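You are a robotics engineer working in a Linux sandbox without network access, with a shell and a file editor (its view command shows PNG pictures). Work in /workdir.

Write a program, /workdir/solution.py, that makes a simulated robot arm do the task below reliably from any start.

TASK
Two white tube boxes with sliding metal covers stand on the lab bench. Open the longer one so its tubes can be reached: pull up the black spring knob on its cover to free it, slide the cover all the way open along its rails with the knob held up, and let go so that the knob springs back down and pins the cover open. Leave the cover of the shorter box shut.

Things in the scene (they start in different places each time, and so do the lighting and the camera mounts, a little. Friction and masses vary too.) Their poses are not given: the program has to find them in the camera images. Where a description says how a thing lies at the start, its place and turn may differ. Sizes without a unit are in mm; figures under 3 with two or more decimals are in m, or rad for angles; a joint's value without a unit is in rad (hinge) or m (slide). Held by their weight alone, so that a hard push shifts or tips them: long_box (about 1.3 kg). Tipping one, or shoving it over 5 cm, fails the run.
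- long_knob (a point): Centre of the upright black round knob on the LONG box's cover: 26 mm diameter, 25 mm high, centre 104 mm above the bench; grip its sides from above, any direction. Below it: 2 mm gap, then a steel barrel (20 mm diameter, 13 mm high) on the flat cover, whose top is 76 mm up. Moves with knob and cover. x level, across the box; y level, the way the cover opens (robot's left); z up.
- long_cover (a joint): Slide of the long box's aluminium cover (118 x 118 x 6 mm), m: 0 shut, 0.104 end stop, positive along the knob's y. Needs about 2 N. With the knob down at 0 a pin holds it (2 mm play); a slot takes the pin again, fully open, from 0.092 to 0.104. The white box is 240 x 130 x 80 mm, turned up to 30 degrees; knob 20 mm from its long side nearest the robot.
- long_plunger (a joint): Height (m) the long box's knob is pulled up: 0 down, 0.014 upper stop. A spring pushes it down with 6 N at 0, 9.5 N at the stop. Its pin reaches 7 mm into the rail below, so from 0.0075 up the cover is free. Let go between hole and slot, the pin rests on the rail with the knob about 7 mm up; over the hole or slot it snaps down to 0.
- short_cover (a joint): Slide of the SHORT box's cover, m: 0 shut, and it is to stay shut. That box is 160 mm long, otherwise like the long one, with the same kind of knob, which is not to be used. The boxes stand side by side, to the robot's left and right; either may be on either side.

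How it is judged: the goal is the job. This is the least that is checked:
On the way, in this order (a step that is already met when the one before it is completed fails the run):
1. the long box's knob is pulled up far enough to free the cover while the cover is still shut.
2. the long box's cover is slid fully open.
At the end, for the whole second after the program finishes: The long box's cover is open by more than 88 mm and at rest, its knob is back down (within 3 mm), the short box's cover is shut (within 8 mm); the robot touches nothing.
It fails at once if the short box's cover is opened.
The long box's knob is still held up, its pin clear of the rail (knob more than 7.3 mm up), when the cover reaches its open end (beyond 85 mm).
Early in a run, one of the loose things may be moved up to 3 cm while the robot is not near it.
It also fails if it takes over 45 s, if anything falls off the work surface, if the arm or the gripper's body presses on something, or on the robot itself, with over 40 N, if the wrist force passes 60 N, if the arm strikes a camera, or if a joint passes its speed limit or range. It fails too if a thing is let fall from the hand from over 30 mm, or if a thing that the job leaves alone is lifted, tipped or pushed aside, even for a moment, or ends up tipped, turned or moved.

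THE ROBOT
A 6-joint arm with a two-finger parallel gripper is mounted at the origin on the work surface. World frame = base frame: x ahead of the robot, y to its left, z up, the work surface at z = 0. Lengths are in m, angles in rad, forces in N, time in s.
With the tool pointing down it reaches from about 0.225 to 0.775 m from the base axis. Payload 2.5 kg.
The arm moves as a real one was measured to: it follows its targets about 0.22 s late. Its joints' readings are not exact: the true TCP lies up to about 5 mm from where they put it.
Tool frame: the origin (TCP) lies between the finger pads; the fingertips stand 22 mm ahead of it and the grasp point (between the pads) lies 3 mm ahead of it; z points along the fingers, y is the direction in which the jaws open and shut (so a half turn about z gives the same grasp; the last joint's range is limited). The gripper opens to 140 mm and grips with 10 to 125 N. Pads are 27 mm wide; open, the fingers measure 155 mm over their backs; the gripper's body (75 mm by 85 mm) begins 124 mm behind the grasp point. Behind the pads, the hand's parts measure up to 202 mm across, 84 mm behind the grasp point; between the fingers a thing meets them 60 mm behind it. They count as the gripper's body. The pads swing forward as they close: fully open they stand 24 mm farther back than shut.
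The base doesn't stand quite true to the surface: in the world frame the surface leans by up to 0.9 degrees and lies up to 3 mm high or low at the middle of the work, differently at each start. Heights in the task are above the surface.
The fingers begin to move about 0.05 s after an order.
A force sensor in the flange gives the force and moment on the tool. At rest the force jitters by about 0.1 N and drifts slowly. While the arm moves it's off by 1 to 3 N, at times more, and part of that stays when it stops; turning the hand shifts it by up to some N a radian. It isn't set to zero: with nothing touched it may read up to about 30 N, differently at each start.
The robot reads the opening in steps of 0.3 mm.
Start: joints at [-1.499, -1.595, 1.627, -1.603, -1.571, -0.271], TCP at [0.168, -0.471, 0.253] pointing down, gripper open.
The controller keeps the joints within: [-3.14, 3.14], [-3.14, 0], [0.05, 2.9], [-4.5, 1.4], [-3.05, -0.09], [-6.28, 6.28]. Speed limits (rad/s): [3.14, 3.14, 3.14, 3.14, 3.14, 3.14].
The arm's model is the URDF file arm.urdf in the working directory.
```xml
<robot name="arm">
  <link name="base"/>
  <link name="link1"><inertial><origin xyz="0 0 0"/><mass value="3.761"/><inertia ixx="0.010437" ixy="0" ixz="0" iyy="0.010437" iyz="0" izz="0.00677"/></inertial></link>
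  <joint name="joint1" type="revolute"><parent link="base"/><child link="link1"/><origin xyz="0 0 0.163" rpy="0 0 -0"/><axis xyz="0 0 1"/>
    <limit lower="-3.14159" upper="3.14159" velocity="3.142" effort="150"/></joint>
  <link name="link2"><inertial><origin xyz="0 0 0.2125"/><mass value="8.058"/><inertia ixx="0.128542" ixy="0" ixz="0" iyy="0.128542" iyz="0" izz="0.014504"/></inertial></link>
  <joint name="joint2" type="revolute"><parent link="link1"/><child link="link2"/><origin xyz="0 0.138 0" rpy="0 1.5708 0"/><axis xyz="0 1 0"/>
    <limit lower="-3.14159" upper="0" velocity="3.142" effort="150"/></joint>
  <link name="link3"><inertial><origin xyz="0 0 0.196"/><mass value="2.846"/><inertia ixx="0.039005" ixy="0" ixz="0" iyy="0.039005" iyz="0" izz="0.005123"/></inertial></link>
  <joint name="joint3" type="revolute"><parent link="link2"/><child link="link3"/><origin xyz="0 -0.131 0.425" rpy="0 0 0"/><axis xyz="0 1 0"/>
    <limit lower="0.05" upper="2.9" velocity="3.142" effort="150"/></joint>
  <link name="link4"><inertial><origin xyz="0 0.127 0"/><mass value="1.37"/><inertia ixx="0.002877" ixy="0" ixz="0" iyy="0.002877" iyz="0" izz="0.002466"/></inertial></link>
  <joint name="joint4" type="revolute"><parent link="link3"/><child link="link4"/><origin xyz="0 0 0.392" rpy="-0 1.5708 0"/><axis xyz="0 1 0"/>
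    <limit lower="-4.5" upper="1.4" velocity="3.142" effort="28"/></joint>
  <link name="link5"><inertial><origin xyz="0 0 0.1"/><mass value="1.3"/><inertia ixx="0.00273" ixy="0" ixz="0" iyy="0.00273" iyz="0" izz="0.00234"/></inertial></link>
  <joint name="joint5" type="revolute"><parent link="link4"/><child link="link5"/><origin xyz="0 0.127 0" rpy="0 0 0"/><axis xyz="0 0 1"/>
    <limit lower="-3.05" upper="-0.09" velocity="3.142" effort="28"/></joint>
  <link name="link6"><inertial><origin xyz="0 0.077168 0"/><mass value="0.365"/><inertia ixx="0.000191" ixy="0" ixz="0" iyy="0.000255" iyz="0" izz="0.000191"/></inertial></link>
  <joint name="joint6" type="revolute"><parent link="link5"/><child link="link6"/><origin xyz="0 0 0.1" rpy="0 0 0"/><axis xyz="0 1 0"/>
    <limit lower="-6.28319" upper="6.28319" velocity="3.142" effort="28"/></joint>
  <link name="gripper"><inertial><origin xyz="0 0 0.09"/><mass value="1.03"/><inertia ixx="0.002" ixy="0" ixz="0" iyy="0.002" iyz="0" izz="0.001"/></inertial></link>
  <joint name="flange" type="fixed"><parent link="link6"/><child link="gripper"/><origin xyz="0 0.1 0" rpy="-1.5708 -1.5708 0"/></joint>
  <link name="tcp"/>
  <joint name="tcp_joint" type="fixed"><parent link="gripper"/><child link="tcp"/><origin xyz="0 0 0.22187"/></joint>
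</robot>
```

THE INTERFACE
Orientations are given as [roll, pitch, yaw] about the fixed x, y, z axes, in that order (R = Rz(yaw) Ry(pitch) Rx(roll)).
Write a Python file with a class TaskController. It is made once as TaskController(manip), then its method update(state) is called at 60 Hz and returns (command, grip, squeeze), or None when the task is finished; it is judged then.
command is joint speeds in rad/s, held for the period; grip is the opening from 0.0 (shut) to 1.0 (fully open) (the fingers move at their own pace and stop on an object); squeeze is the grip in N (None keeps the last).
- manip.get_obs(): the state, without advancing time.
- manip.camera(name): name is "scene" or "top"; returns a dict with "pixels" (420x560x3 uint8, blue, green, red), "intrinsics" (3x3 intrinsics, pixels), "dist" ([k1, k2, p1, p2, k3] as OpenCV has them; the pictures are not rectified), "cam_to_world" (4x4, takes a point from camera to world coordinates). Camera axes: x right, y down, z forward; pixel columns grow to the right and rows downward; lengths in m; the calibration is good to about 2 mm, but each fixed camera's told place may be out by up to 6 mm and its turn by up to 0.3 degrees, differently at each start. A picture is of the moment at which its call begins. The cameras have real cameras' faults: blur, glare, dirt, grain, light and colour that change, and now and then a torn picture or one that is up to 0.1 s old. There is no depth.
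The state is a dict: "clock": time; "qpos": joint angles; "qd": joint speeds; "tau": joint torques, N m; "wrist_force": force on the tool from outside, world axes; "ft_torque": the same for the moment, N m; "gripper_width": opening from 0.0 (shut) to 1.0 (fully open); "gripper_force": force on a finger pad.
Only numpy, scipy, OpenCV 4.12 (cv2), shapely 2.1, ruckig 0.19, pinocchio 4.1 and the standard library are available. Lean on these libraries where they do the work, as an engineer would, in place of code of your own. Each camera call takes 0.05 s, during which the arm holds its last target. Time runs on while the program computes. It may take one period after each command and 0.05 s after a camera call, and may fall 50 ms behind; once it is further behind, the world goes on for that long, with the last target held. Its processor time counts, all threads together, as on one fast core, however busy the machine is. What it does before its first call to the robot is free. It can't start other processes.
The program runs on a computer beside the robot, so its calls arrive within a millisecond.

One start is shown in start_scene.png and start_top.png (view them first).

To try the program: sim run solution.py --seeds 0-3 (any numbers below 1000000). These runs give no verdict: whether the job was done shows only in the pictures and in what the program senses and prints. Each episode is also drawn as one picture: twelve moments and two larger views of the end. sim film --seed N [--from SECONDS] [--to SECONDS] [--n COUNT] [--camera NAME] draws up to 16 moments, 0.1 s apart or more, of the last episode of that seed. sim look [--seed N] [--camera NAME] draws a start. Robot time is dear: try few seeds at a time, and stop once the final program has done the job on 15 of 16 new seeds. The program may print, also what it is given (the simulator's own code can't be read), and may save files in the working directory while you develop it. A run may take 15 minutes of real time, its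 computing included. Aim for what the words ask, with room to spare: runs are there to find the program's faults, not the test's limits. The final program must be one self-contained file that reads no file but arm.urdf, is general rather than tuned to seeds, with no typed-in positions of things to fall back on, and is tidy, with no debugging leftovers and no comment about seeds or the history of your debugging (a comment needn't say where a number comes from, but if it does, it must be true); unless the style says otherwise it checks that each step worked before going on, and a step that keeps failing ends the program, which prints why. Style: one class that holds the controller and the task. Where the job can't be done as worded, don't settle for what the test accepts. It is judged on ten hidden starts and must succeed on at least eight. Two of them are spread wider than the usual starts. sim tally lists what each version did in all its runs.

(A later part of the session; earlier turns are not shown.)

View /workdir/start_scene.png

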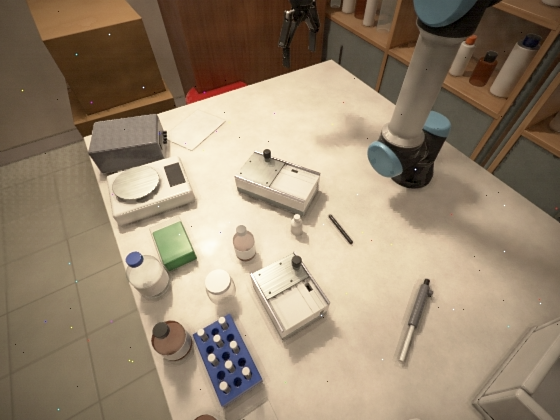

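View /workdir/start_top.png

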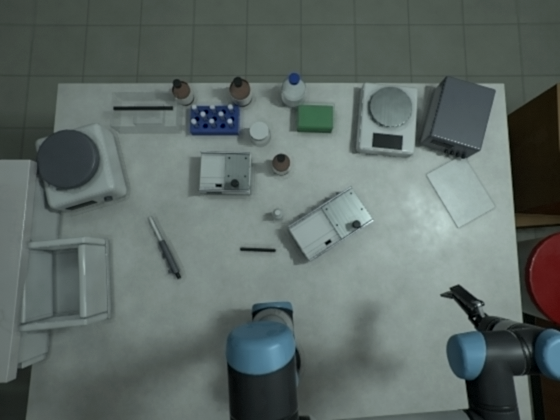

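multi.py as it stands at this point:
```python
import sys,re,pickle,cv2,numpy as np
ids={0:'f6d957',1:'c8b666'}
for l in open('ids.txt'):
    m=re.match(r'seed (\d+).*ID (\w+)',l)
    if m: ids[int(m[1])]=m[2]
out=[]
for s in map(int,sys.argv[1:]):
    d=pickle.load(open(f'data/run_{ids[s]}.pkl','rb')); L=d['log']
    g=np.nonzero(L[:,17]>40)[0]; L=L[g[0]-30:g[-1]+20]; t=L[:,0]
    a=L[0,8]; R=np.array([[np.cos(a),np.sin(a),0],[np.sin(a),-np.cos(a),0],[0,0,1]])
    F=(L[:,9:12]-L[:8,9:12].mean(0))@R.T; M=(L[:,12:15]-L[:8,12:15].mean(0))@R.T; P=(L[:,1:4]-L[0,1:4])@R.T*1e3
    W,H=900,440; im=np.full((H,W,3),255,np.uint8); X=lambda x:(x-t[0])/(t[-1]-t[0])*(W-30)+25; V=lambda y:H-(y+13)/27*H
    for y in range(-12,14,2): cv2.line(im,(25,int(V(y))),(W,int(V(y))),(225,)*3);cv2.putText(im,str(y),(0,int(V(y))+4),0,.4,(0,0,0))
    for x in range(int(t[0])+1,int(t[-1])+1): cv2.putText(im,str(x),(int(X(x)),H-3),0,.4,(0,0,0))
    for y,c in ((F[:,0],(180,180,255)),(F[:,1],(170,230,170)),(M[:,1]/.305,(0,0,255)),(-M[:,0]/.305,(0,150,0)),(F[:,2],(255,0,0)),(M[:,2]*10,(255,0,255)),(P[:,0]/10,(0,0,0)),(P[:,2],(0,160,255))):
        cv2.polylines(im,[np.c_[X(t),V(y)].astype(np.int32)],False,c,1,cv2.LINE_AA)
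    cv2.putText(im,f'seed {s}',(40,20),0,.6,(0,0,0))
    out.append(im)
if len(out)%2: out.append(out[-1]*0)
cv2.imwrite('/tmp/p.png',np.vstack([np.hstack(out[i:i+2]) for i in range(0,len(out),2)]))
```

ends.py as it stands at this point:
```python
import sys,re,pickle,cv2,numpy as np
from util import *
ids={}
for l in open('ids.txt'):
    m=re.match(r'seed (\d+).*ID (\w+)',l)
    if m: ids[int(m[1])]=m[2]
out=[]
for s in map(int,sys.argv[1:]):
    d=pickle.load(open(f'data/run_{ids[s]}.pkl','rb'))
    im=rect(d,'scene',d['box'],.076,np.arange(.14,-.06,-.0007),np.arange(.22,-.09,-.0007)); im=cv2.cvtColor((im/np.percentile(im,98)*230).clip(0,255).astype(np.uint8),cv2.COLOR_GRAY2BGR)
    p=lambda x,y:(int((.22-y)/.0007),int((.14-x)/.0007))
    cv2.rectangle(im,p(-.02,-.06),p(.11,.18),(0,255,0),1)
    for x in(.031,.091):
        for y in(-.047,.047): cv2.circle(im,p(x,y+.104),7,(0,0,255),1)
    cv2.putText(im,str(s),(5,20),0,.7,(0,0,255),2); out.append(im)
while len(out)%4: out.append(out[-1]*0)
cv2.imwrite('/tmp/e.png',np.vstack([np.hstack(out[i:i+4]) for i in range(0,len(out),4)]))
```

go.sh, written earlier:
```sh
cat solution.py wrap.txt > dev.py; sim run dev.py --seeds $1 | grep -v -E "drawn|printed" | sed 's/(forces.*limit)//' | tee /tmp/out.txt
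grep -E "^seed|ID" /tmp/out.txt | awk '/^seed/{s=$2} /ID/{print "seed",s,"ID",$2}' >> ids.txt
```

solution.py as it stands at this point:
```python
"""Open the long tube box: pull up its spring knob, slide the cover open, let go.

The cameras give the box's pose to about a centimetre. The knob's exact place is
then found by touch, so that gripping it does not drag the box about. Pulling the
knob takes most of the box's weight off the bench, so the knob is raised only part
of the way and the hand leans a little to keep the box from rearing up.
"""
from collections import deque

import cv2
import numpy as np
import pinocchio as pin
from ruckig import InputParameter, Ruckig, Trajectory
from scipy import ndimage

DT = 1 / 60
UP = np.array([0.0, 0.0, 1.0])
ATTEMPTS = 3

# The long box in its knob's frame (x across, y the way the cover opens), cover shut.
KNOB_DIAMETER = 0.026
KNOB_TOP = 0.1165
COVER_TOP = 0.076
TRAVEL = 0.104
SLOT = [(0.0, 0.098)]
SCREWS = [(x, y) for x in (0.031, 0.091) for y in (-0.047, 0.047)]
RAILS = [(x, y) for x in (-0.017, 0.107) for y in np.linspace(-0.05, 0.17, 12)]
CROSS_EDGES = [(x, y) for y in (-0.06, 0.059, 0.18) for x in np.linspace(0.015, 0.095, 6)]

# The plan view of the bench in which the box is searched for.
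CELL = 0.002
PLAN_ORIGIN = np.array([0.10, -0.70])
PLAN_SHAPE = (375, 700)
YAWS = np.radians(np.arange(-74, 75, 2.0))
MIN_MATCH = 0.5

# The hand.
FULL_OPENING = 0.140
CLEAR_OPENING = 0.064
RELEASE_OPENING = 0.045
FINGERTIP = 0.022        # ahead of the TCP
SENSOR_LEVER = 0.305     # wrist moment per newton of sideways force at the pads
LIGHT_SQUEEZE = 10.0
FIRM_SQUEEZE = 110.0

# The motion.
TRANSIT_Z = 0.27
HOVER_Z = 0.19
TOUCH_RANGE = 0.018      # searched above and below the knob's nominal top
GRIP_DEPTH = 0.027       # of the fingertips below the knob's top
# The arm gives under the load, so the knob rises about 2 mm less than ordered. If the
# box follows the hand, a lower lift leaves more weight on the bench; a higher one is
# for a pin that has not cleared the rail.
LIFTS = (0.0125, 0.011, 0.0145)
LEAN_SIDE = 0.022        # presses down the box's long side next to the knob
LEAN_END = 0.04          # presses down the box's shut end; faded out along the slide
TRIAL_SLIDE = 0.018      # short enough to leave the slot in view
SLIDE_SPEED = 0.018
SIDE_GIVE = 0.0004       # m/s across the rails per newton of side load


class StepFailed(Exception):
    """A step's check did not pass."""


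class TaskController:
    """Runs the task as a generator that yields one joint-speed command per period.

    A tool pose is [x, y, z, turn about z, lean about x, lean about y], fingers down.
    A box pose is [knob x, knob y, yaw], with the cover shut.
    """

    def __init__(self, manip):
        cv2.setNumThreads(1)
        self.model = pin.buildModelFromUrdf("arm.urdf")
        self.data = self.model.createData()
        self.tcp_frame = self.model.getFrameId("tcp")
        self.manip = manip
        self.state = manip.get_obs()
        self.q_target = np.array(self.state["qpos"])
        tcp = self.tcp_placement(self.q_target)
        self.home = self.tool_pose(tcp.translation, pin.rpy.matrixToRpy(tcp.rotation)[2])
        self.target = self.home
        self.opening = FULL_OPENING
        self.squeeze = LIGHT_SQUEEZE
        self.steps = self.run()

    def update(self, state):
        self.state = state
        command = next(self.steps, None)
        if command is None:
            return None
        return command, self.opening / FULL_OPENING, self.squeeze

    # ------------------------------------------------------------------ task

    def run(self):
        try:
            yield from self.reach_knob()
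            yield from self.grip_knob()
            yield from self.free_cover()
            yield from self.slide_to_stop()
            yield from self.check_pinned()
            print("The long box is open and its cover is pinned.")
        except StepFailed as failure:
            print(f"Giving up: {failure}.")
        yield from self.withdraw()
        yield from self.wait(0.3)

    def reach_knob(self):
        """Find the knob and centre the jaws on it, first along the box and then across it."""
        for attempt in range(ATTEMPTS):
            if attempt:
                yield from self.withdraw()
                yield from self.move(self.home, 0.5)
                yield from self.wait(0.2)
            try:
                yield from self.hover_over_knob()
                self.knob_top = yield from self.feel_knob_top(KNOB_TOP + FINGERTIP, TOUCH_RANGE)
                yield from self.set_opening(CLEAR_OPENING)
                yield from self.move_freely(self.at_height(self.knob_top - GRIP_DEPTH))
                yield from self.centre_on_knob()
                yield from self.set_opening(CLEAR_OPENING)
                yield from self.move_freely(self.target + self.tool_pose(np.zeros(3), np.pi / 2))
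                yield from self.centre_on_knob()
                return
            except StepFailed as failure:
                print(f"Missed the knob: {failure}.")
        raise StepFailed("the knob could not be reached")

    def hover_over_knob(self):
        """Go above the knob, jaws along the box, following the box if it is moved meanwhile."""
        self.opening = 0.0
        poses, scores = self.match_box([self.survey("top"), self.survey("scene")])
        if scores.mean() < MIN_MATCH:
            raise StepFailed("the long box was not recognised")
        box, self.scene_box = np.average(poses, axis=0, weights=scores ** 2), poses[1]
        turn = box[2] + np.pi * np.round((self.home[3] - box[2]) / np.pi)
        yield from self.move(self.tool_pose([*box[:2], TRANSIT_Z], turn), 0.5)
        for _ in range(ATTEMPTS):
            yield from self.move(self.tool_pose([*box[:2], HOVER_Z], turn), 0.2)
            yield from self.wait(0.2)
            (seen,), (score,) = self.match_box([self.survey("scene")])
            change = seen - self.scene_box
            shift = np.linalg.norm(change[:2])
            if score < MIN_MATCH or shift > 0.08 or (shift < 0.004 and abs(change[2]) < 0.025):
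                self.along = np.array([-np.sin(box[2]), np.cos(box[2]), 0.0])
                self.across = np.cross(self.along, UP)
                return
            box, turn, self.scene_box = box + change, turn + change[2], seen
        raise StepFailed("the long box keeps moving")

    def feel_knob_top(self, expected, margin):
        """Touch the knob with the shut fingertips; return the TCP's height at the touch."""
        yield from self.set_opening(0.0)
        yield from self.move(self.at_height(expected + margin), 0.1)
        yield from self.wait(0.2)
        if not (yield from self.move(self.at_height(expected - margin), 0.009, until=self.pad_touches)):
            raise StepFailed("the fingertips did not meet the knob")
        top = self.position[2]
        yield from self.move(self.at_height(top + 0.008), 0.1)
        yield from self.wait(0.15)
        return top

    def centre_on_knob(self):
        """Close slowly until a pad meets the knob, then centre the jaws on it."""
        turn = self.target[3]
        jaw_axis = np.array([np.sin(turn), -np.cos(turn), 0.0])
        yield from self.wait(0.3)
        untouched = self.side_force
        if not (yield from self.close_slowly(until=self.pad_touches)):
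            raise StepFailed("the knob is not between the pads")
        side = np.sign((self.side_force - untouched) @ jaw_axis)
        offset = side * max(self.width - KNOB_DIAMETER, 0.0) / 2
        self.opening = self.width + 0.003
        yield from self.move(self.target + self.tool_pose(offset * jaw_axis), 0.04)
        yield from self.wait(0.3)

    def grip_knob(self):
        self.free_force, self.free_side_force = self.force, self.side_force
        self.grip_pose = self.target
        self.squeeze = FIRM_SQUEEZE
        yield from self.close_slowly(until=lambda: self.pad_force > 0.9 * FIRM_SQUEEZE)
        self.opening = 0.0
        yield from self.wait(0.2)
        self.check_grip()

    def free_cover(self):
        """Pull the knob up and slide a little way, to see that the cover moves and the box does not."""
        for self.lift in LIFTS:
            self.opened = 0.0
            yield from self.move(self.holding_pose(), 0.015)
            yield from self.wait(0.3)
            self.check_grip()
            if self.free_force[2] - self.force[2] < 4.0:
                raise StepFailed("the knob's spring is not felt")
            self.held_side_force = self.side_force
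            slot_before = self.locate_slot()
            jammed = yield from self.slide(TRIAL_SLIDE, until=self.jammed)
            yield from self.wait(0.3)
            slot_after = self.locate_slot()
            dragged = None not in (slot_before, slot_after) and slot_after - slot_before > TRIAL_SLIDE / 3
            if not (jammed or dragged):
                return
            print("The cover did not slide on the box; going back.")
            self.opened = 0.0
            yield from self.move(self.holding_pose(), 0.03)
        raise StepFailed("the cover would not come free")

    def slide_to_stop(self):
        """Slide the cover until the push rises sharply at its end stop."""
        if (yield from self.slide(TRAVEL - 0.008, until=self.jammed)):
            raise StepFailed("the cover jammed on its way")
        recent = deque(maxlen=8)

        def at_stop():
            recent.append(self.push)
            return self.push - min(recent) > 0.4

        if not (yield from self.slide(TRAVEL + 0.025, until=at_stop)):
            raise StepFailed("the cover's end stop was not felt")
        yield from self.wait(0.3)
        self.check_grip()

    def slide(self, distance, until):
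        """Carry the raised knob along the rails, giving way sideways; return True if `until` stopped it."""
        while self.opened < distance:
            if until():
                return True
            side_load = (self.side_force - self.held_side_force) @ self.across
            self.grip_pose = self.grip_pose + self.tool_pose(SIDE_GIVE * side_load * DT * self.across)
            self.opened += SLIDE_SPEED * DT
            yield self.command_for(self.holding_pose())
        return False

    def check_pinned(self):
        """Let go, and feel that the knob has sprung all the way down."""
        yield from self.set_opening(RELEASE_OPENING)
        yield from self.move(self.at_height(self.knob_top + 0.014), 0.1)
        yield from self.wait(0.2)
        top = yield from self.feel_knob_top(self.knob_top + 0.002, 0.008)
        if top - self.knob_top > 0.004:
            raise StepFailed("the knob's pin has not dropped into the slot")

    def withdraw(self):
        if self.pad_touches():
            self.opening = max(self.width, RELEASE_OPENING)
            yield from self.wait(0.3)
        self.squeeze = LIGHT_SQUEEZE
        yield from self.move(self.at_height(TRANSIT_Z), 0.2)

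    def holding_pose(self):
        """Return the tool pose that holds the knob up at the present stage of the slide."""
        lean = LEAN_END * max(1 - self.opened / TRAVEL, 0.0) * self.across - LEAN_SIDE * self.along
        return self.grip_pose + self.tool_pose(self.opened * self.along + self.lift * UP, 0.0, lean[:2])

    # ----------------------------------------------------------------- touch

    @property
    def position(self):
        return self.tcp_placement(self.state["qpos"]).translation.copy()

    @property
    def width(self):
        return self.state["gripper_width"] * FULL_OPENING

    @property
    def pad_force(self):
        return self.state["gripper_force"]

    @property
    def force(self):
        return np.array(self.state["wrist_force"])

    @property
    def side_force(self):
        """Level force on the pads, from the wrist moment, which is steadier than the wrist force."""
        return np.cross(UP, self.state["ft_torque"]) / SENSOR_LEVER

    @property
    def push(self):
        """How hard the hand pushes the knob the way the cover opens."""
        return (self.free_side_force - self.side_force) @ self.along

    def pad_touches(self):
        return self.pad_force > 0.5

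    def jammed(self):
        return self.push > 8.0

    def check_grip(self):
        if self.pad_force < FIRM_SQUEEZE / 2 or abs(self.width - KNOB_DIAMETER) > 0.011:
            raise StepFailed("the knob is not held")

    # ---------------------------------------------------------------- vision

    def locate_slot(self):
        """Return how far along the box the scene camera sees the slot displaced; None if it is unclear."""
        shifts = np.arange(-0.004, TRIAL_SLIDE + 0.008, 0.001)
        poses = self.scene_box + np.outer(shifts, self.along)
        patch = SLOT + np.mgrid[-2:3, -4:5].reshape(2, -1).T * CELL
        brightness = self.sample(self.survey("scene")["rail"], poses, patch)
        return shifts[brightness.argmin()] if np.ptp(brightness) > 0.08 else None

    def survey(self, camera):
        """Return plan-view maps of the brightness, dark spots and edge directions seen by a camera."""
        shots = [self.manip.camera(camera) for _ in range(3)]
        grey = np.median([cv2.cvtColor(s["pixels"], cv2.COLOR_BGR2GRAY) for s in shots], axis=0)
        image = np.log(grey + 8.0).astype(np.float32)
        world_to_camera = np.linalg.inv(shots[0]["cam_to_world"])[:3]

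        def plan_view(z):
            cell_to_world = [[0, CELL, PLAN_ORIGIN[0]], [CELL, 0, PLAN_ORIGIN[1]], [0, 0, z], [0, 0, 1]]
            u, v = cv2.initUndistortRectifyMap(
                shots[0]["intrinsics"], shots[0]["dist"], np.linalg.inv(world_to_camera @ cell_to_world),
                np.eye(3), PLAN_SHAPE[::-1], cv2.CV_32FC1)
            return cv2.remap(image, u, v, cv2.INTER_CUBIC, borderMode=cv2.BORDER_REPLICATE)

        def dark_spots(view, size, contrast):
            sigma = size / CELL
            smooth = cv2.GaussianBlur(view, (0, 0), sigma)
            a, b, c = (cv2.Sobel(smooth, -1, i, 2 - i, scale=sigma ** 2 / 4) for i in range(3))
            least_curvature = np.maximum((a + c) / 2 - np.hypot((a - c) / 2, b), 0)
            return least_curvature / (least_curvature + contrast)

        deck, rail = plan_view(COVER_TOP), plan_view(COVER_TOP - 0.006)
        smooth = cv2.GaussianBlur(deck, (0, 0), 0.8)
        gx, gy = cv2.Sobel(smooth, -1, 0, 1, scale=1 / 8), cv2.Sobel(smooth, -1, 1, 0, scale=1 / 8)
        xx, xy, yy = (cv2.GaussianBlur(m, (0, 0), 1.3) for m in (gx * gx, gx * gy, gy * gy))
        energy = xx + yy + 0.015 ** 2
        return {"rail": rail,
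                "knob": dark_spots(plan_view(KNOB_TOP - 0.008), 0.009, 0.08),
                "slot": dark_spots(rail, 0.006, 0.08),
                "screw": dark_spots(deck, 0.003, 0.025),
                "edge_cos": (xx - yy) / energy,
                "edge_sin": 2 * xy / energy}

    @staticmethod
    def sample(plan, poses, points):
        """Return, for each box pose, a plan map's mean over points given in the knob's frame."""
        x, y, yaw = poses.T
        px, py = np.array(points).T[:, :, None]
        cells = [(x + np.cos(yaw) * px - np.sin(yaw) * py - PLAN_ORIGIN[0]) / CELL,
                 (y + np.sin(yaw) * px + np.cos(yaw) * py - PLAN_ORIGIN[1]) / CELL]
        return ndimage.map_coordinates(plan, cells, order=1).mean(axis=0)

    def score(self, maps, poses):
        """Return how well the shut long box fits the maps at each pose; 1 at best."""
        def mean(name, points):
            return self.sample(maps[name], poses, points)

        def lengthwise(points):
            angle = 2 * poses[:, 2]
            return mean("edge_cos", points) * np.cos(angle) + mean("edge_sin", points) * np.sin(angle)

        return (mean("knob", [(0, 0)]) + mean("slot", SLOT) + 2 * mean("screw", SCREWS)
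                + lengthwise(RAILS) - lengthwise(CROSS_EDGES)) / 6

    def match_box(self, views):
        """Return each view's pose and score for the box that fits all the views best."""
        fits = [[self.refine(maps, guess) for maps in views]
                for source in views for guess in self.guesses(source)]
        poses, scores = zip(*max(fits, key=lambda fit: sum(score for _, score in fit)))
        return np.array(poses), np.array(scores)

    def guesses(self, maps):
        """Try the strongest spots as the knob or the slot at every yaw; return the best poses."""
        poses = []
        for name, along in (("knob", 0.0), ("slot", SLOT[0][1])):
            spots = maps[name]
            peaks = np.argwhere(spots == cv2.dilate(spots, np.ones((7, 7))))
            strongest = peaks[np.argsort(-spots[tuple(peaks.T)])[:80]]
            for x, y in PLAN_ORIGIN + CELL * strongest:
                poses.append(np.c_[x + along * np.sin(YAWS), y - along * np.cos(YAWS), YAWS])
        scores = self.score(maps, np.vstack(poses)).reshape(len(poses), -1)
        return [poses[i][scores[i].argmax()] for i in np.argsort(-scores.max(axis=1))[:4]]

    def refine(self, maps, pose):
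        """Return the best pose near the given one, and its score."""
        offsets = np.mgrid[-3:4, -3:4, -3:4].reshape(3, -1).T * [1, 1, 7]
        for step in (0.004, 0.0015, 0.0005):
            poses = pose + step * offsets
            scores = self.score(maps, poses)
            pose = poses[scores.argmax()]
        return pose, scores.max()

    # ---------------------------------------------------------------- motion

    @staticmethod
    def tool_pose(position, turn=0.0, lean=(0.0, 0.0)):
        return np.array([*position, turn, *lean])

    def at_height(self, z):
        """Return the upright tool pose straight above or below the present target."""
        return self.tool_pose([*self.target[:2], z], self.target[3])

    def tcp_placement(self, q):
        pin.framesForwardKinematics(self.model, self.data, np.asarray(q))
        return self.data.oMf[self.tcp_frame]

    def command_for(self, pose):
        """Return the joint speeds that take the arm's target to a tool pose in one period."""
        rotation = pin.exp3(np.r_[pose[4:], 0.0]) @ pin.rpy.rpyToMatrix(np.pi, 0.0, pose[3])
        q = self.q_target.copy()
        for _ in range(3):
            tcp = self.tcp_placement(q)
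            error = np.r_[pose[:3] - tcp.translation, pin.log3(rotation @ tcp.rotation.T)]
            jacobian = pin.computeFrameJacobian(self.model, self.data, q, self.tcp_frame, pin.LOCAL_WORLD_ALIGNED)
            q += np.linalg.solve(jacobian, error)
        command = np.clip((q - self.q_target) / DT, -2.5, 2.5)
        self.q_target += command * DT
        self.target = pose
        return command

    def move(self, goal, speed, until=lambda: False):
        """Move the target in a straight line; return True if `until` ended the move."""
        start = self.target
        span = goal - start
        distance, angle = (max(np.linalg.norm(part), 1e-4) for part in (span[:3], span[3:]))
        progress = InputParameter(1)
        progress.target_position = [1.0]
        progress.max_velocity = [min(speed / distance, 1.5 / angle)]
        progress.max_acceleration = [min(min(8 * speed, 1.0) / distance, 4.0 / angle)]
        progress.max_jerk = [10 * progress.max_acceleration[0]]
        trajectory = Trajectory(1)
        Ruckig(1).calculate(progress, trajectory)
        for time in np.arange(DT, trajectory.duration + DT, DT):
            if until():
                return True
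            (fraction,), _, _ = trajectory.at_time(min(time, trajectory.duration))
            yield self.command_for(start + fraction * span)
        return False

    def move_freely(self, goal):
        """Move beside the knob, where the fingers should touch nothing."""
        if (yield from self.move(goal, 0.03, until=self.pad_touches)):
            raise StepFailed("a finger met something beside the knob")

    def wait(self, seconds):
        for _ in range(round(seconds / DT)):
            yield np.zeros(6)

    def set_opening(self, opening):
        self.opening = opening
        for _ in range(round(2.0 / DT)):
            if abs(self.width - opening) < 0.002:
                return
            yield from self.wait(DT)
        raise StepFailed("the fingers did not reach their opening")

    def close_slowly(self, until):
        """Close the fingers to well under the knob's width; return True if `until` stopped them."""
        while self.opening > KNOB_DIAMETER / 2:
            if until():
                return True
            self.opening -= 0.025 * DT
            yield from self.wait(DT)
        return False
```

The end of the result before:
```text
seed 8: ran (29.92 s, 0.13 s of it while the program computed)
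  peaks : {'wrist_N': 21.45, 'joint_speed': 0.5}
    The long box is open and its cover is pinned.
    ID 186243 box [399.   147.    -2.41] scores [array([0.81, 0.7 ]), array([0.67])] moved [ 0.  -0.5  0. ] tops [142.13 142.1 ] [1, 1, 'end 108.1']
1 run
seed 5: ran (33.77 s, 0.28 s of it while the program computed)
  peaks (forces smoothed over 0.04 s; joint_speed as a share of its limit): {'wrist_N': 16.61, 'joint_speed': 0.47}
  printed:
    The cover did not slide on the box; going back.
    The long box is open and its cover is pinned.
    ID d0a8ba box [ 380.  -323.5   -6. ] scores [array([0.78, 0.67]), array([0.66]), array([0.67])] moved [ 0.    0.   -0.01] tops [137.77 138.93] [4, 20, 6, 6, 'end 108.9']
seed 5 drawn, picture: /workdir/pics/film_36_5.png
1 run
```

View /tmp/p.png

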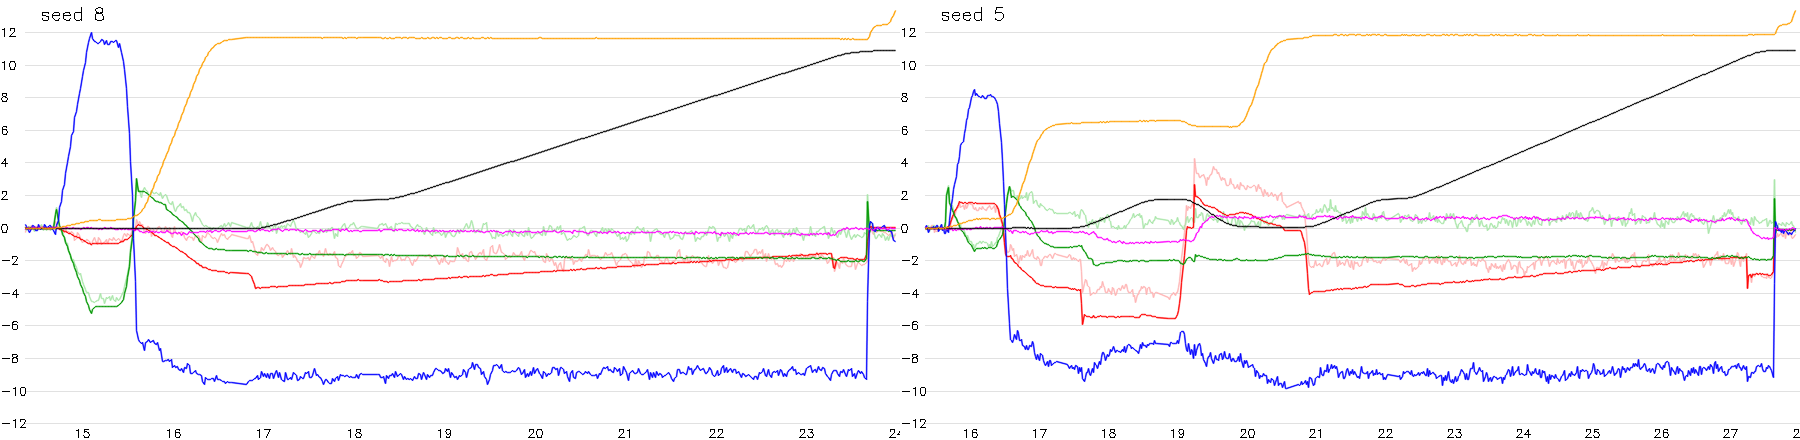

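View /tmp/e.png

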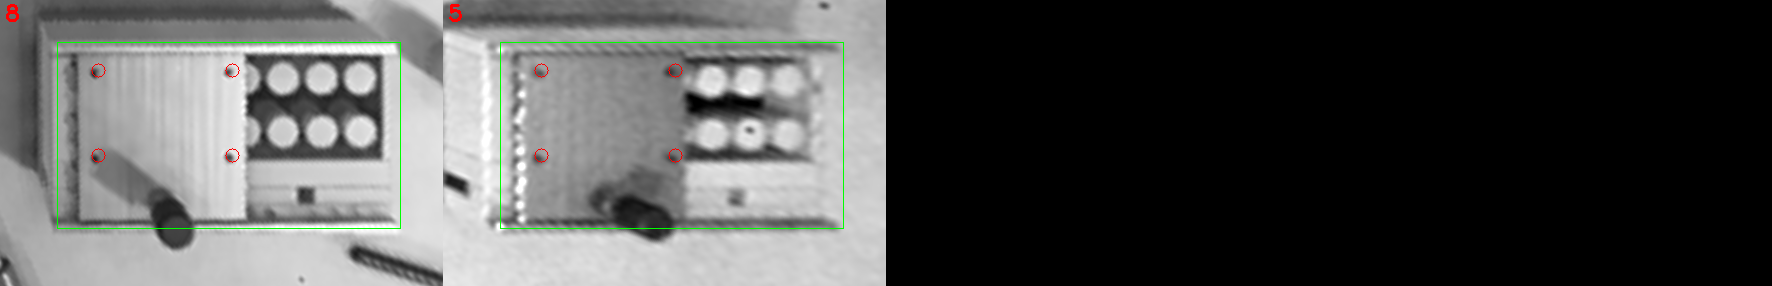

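```bash
cd /workdir; python3 - <<'E'
s=open('solution.py').read()
def rep(a,b):
    global s
    assert s.count(a)==1,a
    s=s.replace(a,b)
rep("TRANSIT_Z = 0.27","TRANSIT_Z = 0.24")
rep('''        for self.lift in LIFTS:
            self.opened = 0.0
''','''        for lift in LIFTS:
            self.lift = lift
''')
rep('''        self.steps = self.run()
''','''
        self.scene_box = None             # the box pose as the scene camera has it
        self.along = self.across = None   # the box's level axes
        self.knob_top = None              # TCP height at which the fingertips touch the knob
        self.grip_pose = None             # tool pose on the knob, knob down and cover shut
        self.free_force = self.free_side_force = None   # sensor readings before gripping
        self.held_side_force = None       # the reading with the knob raised, before sliding
        self.lift = self.opened = 0.0     # ordered rise of the knob and slide of the cover
        self.steps = self.run()
''')
rep('''            if score < MIN_MATCH or shift > 0.08 or (shift < 0.004 and abs(change[2]) < 0.025):
''','''            recognised = score > MIN_MATCH and shift < 0.08
            moved = shift > 0.004 or abs(change[2]) > 0.025
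            # Without a clear second view, the touches that follow check the first one.
            if not (recognised and moved):
''')
rep('''    def grip_knob(self):
''','''    def grip_knob(self):
        """Grip firmly enough to hold the box's tilt through the knob."""
''')
rep('''    def withdraw(self):
''','''    def withdraw(self):
        """Let go of anything held and rise clear of the bench."""
''')
open('solution.py','w').write(s)
E
sed -n 1,260p solution.py; bash go.sh 1000-1007; python3 multi.py $(seq 1000 1007); python3 ends.py $(seq 1000 1007)
```

View /tmp/p.png

View /tmp/e.png

```text
"""Open the long tube box: pull up its spring knob, slide the cover open, let go.

The cameras give the box's pose to about a centimetre. The knob's exact place is
then found by touch, so that gripping it does not drag the box about. Pulling the
knob takes most of the box's weight off the bench, so the knob is raised only part
of the way and the hand leans a little to keep the box from rearing up.
"""
from collections import deque

import cv2
import numpy as np
import pinocchio as pin
from ruckig import InputParameter, Ruckig, Trajectory
from scipy import ndimage

DT = 1 / 60
UP = np.array([0.0, 0.0, 1.0])
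ATTEMPTS = 3

# The long box in its knob's frame (x across, y the way the cover opens), cover shut.
KNOB_DIAMETER = 0.026
KNOB_TOP = 0.1165
COVER_TOP = 0.076
TRAVEL = 0.104
SLOT = [(0.0, 0.098)]
SCREWS = [(x, y) for x in (0.031, 0.091) for y in (-0.047, 0.047)]
RAILS = [(x, y) for x in (-0.017, 0.107) for y in np.linspace(-0.05, 0.17, 12)]
CROSS_EDGES = [(x, y) for y in (-0.06, 0.059, 0.18) for x in np.linspace(0.015, 0.095, 6)]

# The plan view of the bench in which the box is searched for.
CELL = 0.002
PLAN_ORIGIN = np.array([0.10, -0.70])
PLAN_SHAPE = (375, 700)
YAWS = np.radians(np.arange(-74, 75, 2.0))
MIN_MATCH = 0.5

# The hand.
FULL_OPENING = 0.140
CLEAR_OPENING = 0.064
RELEASE_OPENING = 0.045
FINGERTIP = 0.022        # ahead of the TCP
SENSOR_LEVER = 0.305     # wrist moment per newton of sideways force at the pads
LIGHT_SQUEEZE = 10.0
FIRM_SQUEEZE = 110.0

# The motion.
TRANSIT_Z = 0.24
HOVER_Z = 0.19
TOUCH_RANGE = 0.018      # searched above and below the knob's nominal top
GRIP_DEPTH = 0.027       # of the fingertips below the knob's top
# The arm gives under the load, so the knob rises about 2 mm less than ordered. If the
# box follows the hand, a lower lift leaves more weight on the bench; a higher one is
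# for a pin that has not cleared the rail.
LIFTS = (0.0125, 0.011, 0.0145)
LEAN_SIDE = 0.022        # presses down the box's long side next to the knob
LEAN_END = 0.04          # presses down the box's shut end; faded out along the slide
TRIAL_SLIDE = 0.018      # short enough to leave the slot in view
SLIDE_SPEED = 0.018
SIDE_GIVE = 0.0004       # m/s across the rails per newton of side load


class StepFailed(Exception):
    """A step's check did not pass."""


class TaskController:
    """Runs the task as a generator that yields one joint-speed command per period.

    A tool pose is [x, y, z, turn about z, lean about x, lean about y], fingers down.
    A box pose is [knob x, knob y, yaw], with the cover shut.
    """

    def __init__(self, manip):
        cv2.setNumThreads(1)
        self.model = pin.buildModelFromUrdf("arm.urdf")
        self.data = self.model.createData()
        self.tcp_frame = self.model.getFrameId("tcp")
        self.manip = manip
        self.state = manip.get_obs()
        self.q_target = np.array(self.state["qpos"])
        tcp = self.tcp_placement(self.q_target)
        self.home = self.tool_pose(tcp.translation, pin.rpy.matrixToRpy(tcp.rotation)[2])
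        self.target = self.home
        self.opening = FULL_OPENING
        self.squeeze = LIGHT_SQUEEZE

        self.scene_box = None             # the box pose as the scene camera has it
        self.along = self.across = None   # the box's level axes
        self.knob_top = None              # TCP height at which the fingertips touch the knob
        self.grip_pose = None             # tool pose on the knob, knob down and cover shut
        self.free_force = self.free_side_force = None   # sensor readings before gripping
        self.held_side_force = None       # the reading with the knob raised, before sliding
        self.lift = self.opened = 0.0     # ordered rise of the knob and slide of the cover
        self.steps = self.run()

    def update(self, state):
        self.state = state
        command = next(self.steps, None)
        if command is None:
            return None
        return command, self.opening / FULL_OPENING, self.squeeze

    # ------------------------------------------------------------------ task

    def run(self):
        try:
            yield from self.reach_knob()
            yield from self.grip_knob()
            yield from self.free_cover()
            yield from self.slide_to_stop()
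            yield from self.check_pinned()
            print("The long box is open and its cover is pinned.")
        except StepFailed as failure:
            print(f"Giving up: {failure}.")
        yield from self.withdraw()
        yield from self.wait(0.3)

    def reach_knob(self):
        """Find the knob and centre the jaws on it, first along the box and then across it."""
        for attempt in range(ATTEMPTS):
            if attempt:
                yield from self.withdraw()
                yield from self.move(self.home, 0.5)
                yield from self.wait(0.2)
            try:
                yield from self.hover_over_knob()
                self.knob_top = yield from self.feel_knob_top(KNOB_TOP + FINGERTIP, TOUCH_RANGE)
                yield from self.set_opening(CLEAR_OPENING)
                yield from self.move_freely(self.at_height(self.knob_top - GRIP_DEPTH))
                yield from self.centre_on_knob()
                yield from self.set_opening(CLEAR_OPENING)
                yield from self.move_freely(self.target + self.tool_pose(np.zeros(3), np.pi / 2))
                yield from self.centre_on_knob()
                return
            except StepFailed as failure:
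                print(f"Missed the knob: {failure}.")
        raise StepFailed("the knob could not be reached")

    def hover_over_knob(self):
        """Go above the knob, jaws along the box, following the box if it is moved meanwhile."""
        self.opening = 0.0
        poses, scores = self.match_box([self.survey("top"), self.survey("scene")])
        if scores.mean() < MIN_MATCH:
            raise StepFailed("the long box was not recognised")
        box, self.scene_box = np.average(poses, axis=0, weights=scores ** 2), poses[1]
        turn = box[2] + np.pi * np.round((self.home[3] - box[2]) / np.pi)
        yield from self.move(self.tool_pose([*box[:2], TRANSIT_Z], turn), 0.5)
        for _ in range(ATTEMPTS):
            yield from self.move(self.tool_pose([*box[:2], HOVER_Z], turn), 0.2)
            yield from self.wait(0.2)
            (seen,), (score,) = self.match_box([self.survey("scene")])
            change = seen - self.scene_box
            shift = np.linalg.norm(change[:2])
            recognised = score > MIN_MATCH and shift < 0.08
            moved = shift > 0.004 or abs(change[2]) > 0.025
            # Without a clear second view, the touches that follow check the first one.
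            if not (recognised and moved):
                self.along = np.array([-np.sin(box[2]), np.cos(box[2]), 0.0])
                self.across = np.cross(self.along, UP)
                return
            box, turn, self.scene_box = box + change, turn + change[2], seen
        raise StepFailed("the long box keeps moving")

    def feel_knob_top(self, expected, margin):
        """Touch the knob with the shut fingertips; return the TCP's height at the touch."""
        yield from self.set_opening(0.0)
        yield from self.move(self.at_height(expected + margin), 0.1)
        yield from self.wait(0.2)
        if not (yield from self.move(self.at_height(expected - margin), 0.009, until=self.pad_touches)):
            raise StepFailed("the fingertips did not meet the knob")
        top = self.position[2]
        yield from self.move(self.at_height(top + 0.008), 0.1)
        yield from self.wait(0.15)
        return top

    def centre_on_knob(self):
        """Close slowly until a pad meets the knob, then centre the jaws on it."""
        turn = self.target[3]
        jaw_axis = np.array([np.sin(turn), -np.cos(turn), 0.0])
        yield from self.wait(0.3)
        untouched = self.side_force
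        if not (yield from self.close_slowly(until=self.pad_touches)):
            raise StepFailed("the knob is not between the pads")
        side = np.sign((self.side_force - untouched) @ jaw_axis)
        offset = side * max(self.width - KNOB_DIAMETER, 0.0) / 2
        self.opening = self.width + 0.003
        yield from self.move(self.target + self.tool_pose(offset * jaw_axis), 0.04)
        yield from self.wait(0.3)

    def grip_knob(self):
        """Grip firmly enough to hold the box's tilt through the knob."""
        self.free_force, self.free_side_force = self.force, self.side_force
        self.grip_pose = self.target
        self.squeeze = FIRM_SQUEEZE
        yield from self.close_slowly(until=lambda: self.pad_force > 0.9 * FIRM_SQUEEZE)
        self.opening = 0.0
        yield from self.wait(0.2)
        self.check_grip()

    def free_cover(self):
        """Pull the knob up and slide a little way, to see that the cover moves and the box does not."""
        for lift in LIFTS:
            self.lift = lift
            yield from self.move(self.holding_pose(), 0.015)
            yield from self.wait(0.3)
            self.check_grip()
            if self.free_force[2] - self.force[2] < 4.0:
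                raise StepFailed("the knob's spring is not felt")
            self.held_side_force = self.side_force
            slot_before = self.locate_slot()
            jammed = yield from self.slide(TRIAL_SLIDE, until=self.jammed)
            yield from self.wait(0.3)
            slot_after = self.locate_slot()
            dragged = None not in (slot_before, slot_after) and slot_after - slot_before > TRIAL_SLIDE / 3
            if not (jammed or dragged):
                return
            print("The cover did not slide on the box; going back.")
            self.opened = 0.0
            yield from self.move(self.holding_pose(), 0.03)
        raise StepFailed("the cover would not come free")

    def slide_to_stop(self):
        """Slide the cover until the push rises sharply at its end stop."""
        if (yield from self.slide(TRAVEL - 0.008, until=self.jammed)):
            raise StepFailed("the cover jammed on its way")
        recent = deque(maxlen=8)

        def at_stop():
            recent.append(self.push)
            return self.push - min(recent) > 0.4

        if not (yield from self.slide(TRAVEL + 0.025, until=at_stop)):
            raise StepFailed("the cover's end stop was not felt")
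        yield from self.wait(0.3)
        self.check_grip()

    def slide(self, distance, until):
        """Carry the raised knob along the rails, giving way sideways; return True if `until` stopped it."""
        while self.opened < distance:
            if until():
                return True
            side_load = (self.side_force - self.held_side_force) @ self.across
            self.grip_pose = self.grip_pose + self.tool_pose(SIDE_GIVE * side_load * DT * self.across)
            self.opened += SLIDE_SPEED * DT
            yield self.command_for(self.holding_pose())
        return False

    def check_pinned(self):
        """Let go, and feel that the knob has sprung all the way down."""
        yield from self.set_opening(RELEASE_OPENING)
        yield from self.move(self.at_height(self.knob_top + 0.014), 0.1)
        yield from self.wait(0.2)
        top = yield from self.feel_knob_top(self.knob_top + 0.002, 0.008)
        if top - self.knob_top > 0.004:
            raise StepFailed("the knob's pin has not dropped into the slot")

    def withdraw(self):
        """Let go of anything held and rise clear of the bench."""
        if self.pad_touches():
            self.opening = max(self.width, RELEASE_OPENING)
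seed 1000: ran (29.1 s, 0.23 s of it while the program computed)
  peaks : {'wrist_N': 14.27, 'joint_speed': 0.47}
    The long box is open and its cover is pinned.
    ID f94d28 box [ 458.48 -311.01   -6.59] scores [array([0.76, 0.55]), array([0.55])] moved [0. 0. 0.] tops [143.94 142.43] [7, 7, 'end 108.3']
seed 1001: ran (29.93 s, 0.2 s of it while the program computed)
  peaks : {'wrist_N': 17.9, 'joint_speed': 0.47}
    The long box is open and its cover is pinned.
    ID 0f09c3 box [485.08 100.06  -2.4 ] scores [array([0.74, 0.75]), array([0.73])] moved [-0.08 -0.06  0.19] tops [141.68 142.55] [2, 2, 'end 108.1']
seed 1002: ran (29.1 s, 0.22 s of it while the program computed)
  peaks : {'wrist_N': 14.11, 'joint_speed': 0.47}
    The long box is open and its cover is pinned.
    ID 4dac61 box [ 540.   -293.    -12.81] scores [array([0.76, 0.63]), array([0.63])] moved [-0.5  0.  -0.4] tops [144.86 143.97] [4, 4, 'end 108.1']
seed 1003: ran (29.77 s, 0.21 s of it while the program computed)
  peaks : {'wrist_N': 20.07, 'joint_speed': 0.52}
    The long box is open and its cover is pinned.
    ID 89c8d9 box [392.  168.    1.2] scores [array([0.78, 0.78]), array([0.77])] moved [ 0.08  0.06 -0.19] tops [143.75 144.48] [4, 4, 'end 108.0']
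seed 1004: ran (29.7 s, 0.2 s of it while the program computed)
  peaks : {'wrist_N': 12.25, 'joint_speed': 0.47}
    The long box is open and its cover is pinned.
    ID 940d0a box [556.5 200.5   0.6] scores [array([0.8, 0.8]), array([0.76])] moved [-0.    0.   -0.01] tops [144.23 145.43] [2, 2, 'end 107.9']
seed 1005: ran (29.53 s, 0.22 s of it while the program computed)
  peaks : {'wrist_N': 15.82, 'joint_speed': 0.48}
    The long box is open and its cover is pinned.
    ID 2dcd77 box [455.76 252.04  -5.6 ] scores [array([0.7 , 0.79]), array([0.79])] moved [ 0.1   0.42 -0.2 ] tops [143.33 144.67] [3, 3, 'end 107.8']
seed 1006: ran (29.37 s, 0.13 s of it while the program computed)
  peaks : {'wrist_N': 15.91, 'joint_speed': 0.47}
    The long box is open and its cover is pinned.
    ID 6ffbbf box [ 433.5 -270.5  -27. ] scores [array([0.77, 0.71]), array([0.68])] moved [-0.01 -0.03 -0.2 ] tops [139.88 141.35] [3, 3, 'end 107.8']
seed 1007: ran (29.64 s, 0.14 s of it while the program computed)
  peaks : {'wrist_N': 17.74, 'joint_speed': 0.47}
    The long box is open and its cover is pinned.
    ID db5736 box [ 442.   -161.5     4.01] scores [array([0.76, 0.61]), array([0.61])] moved [ 0.    0.5  -0.22] tops [141.21 140.45] [5, 5, 'end 107.9']
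8 run
```

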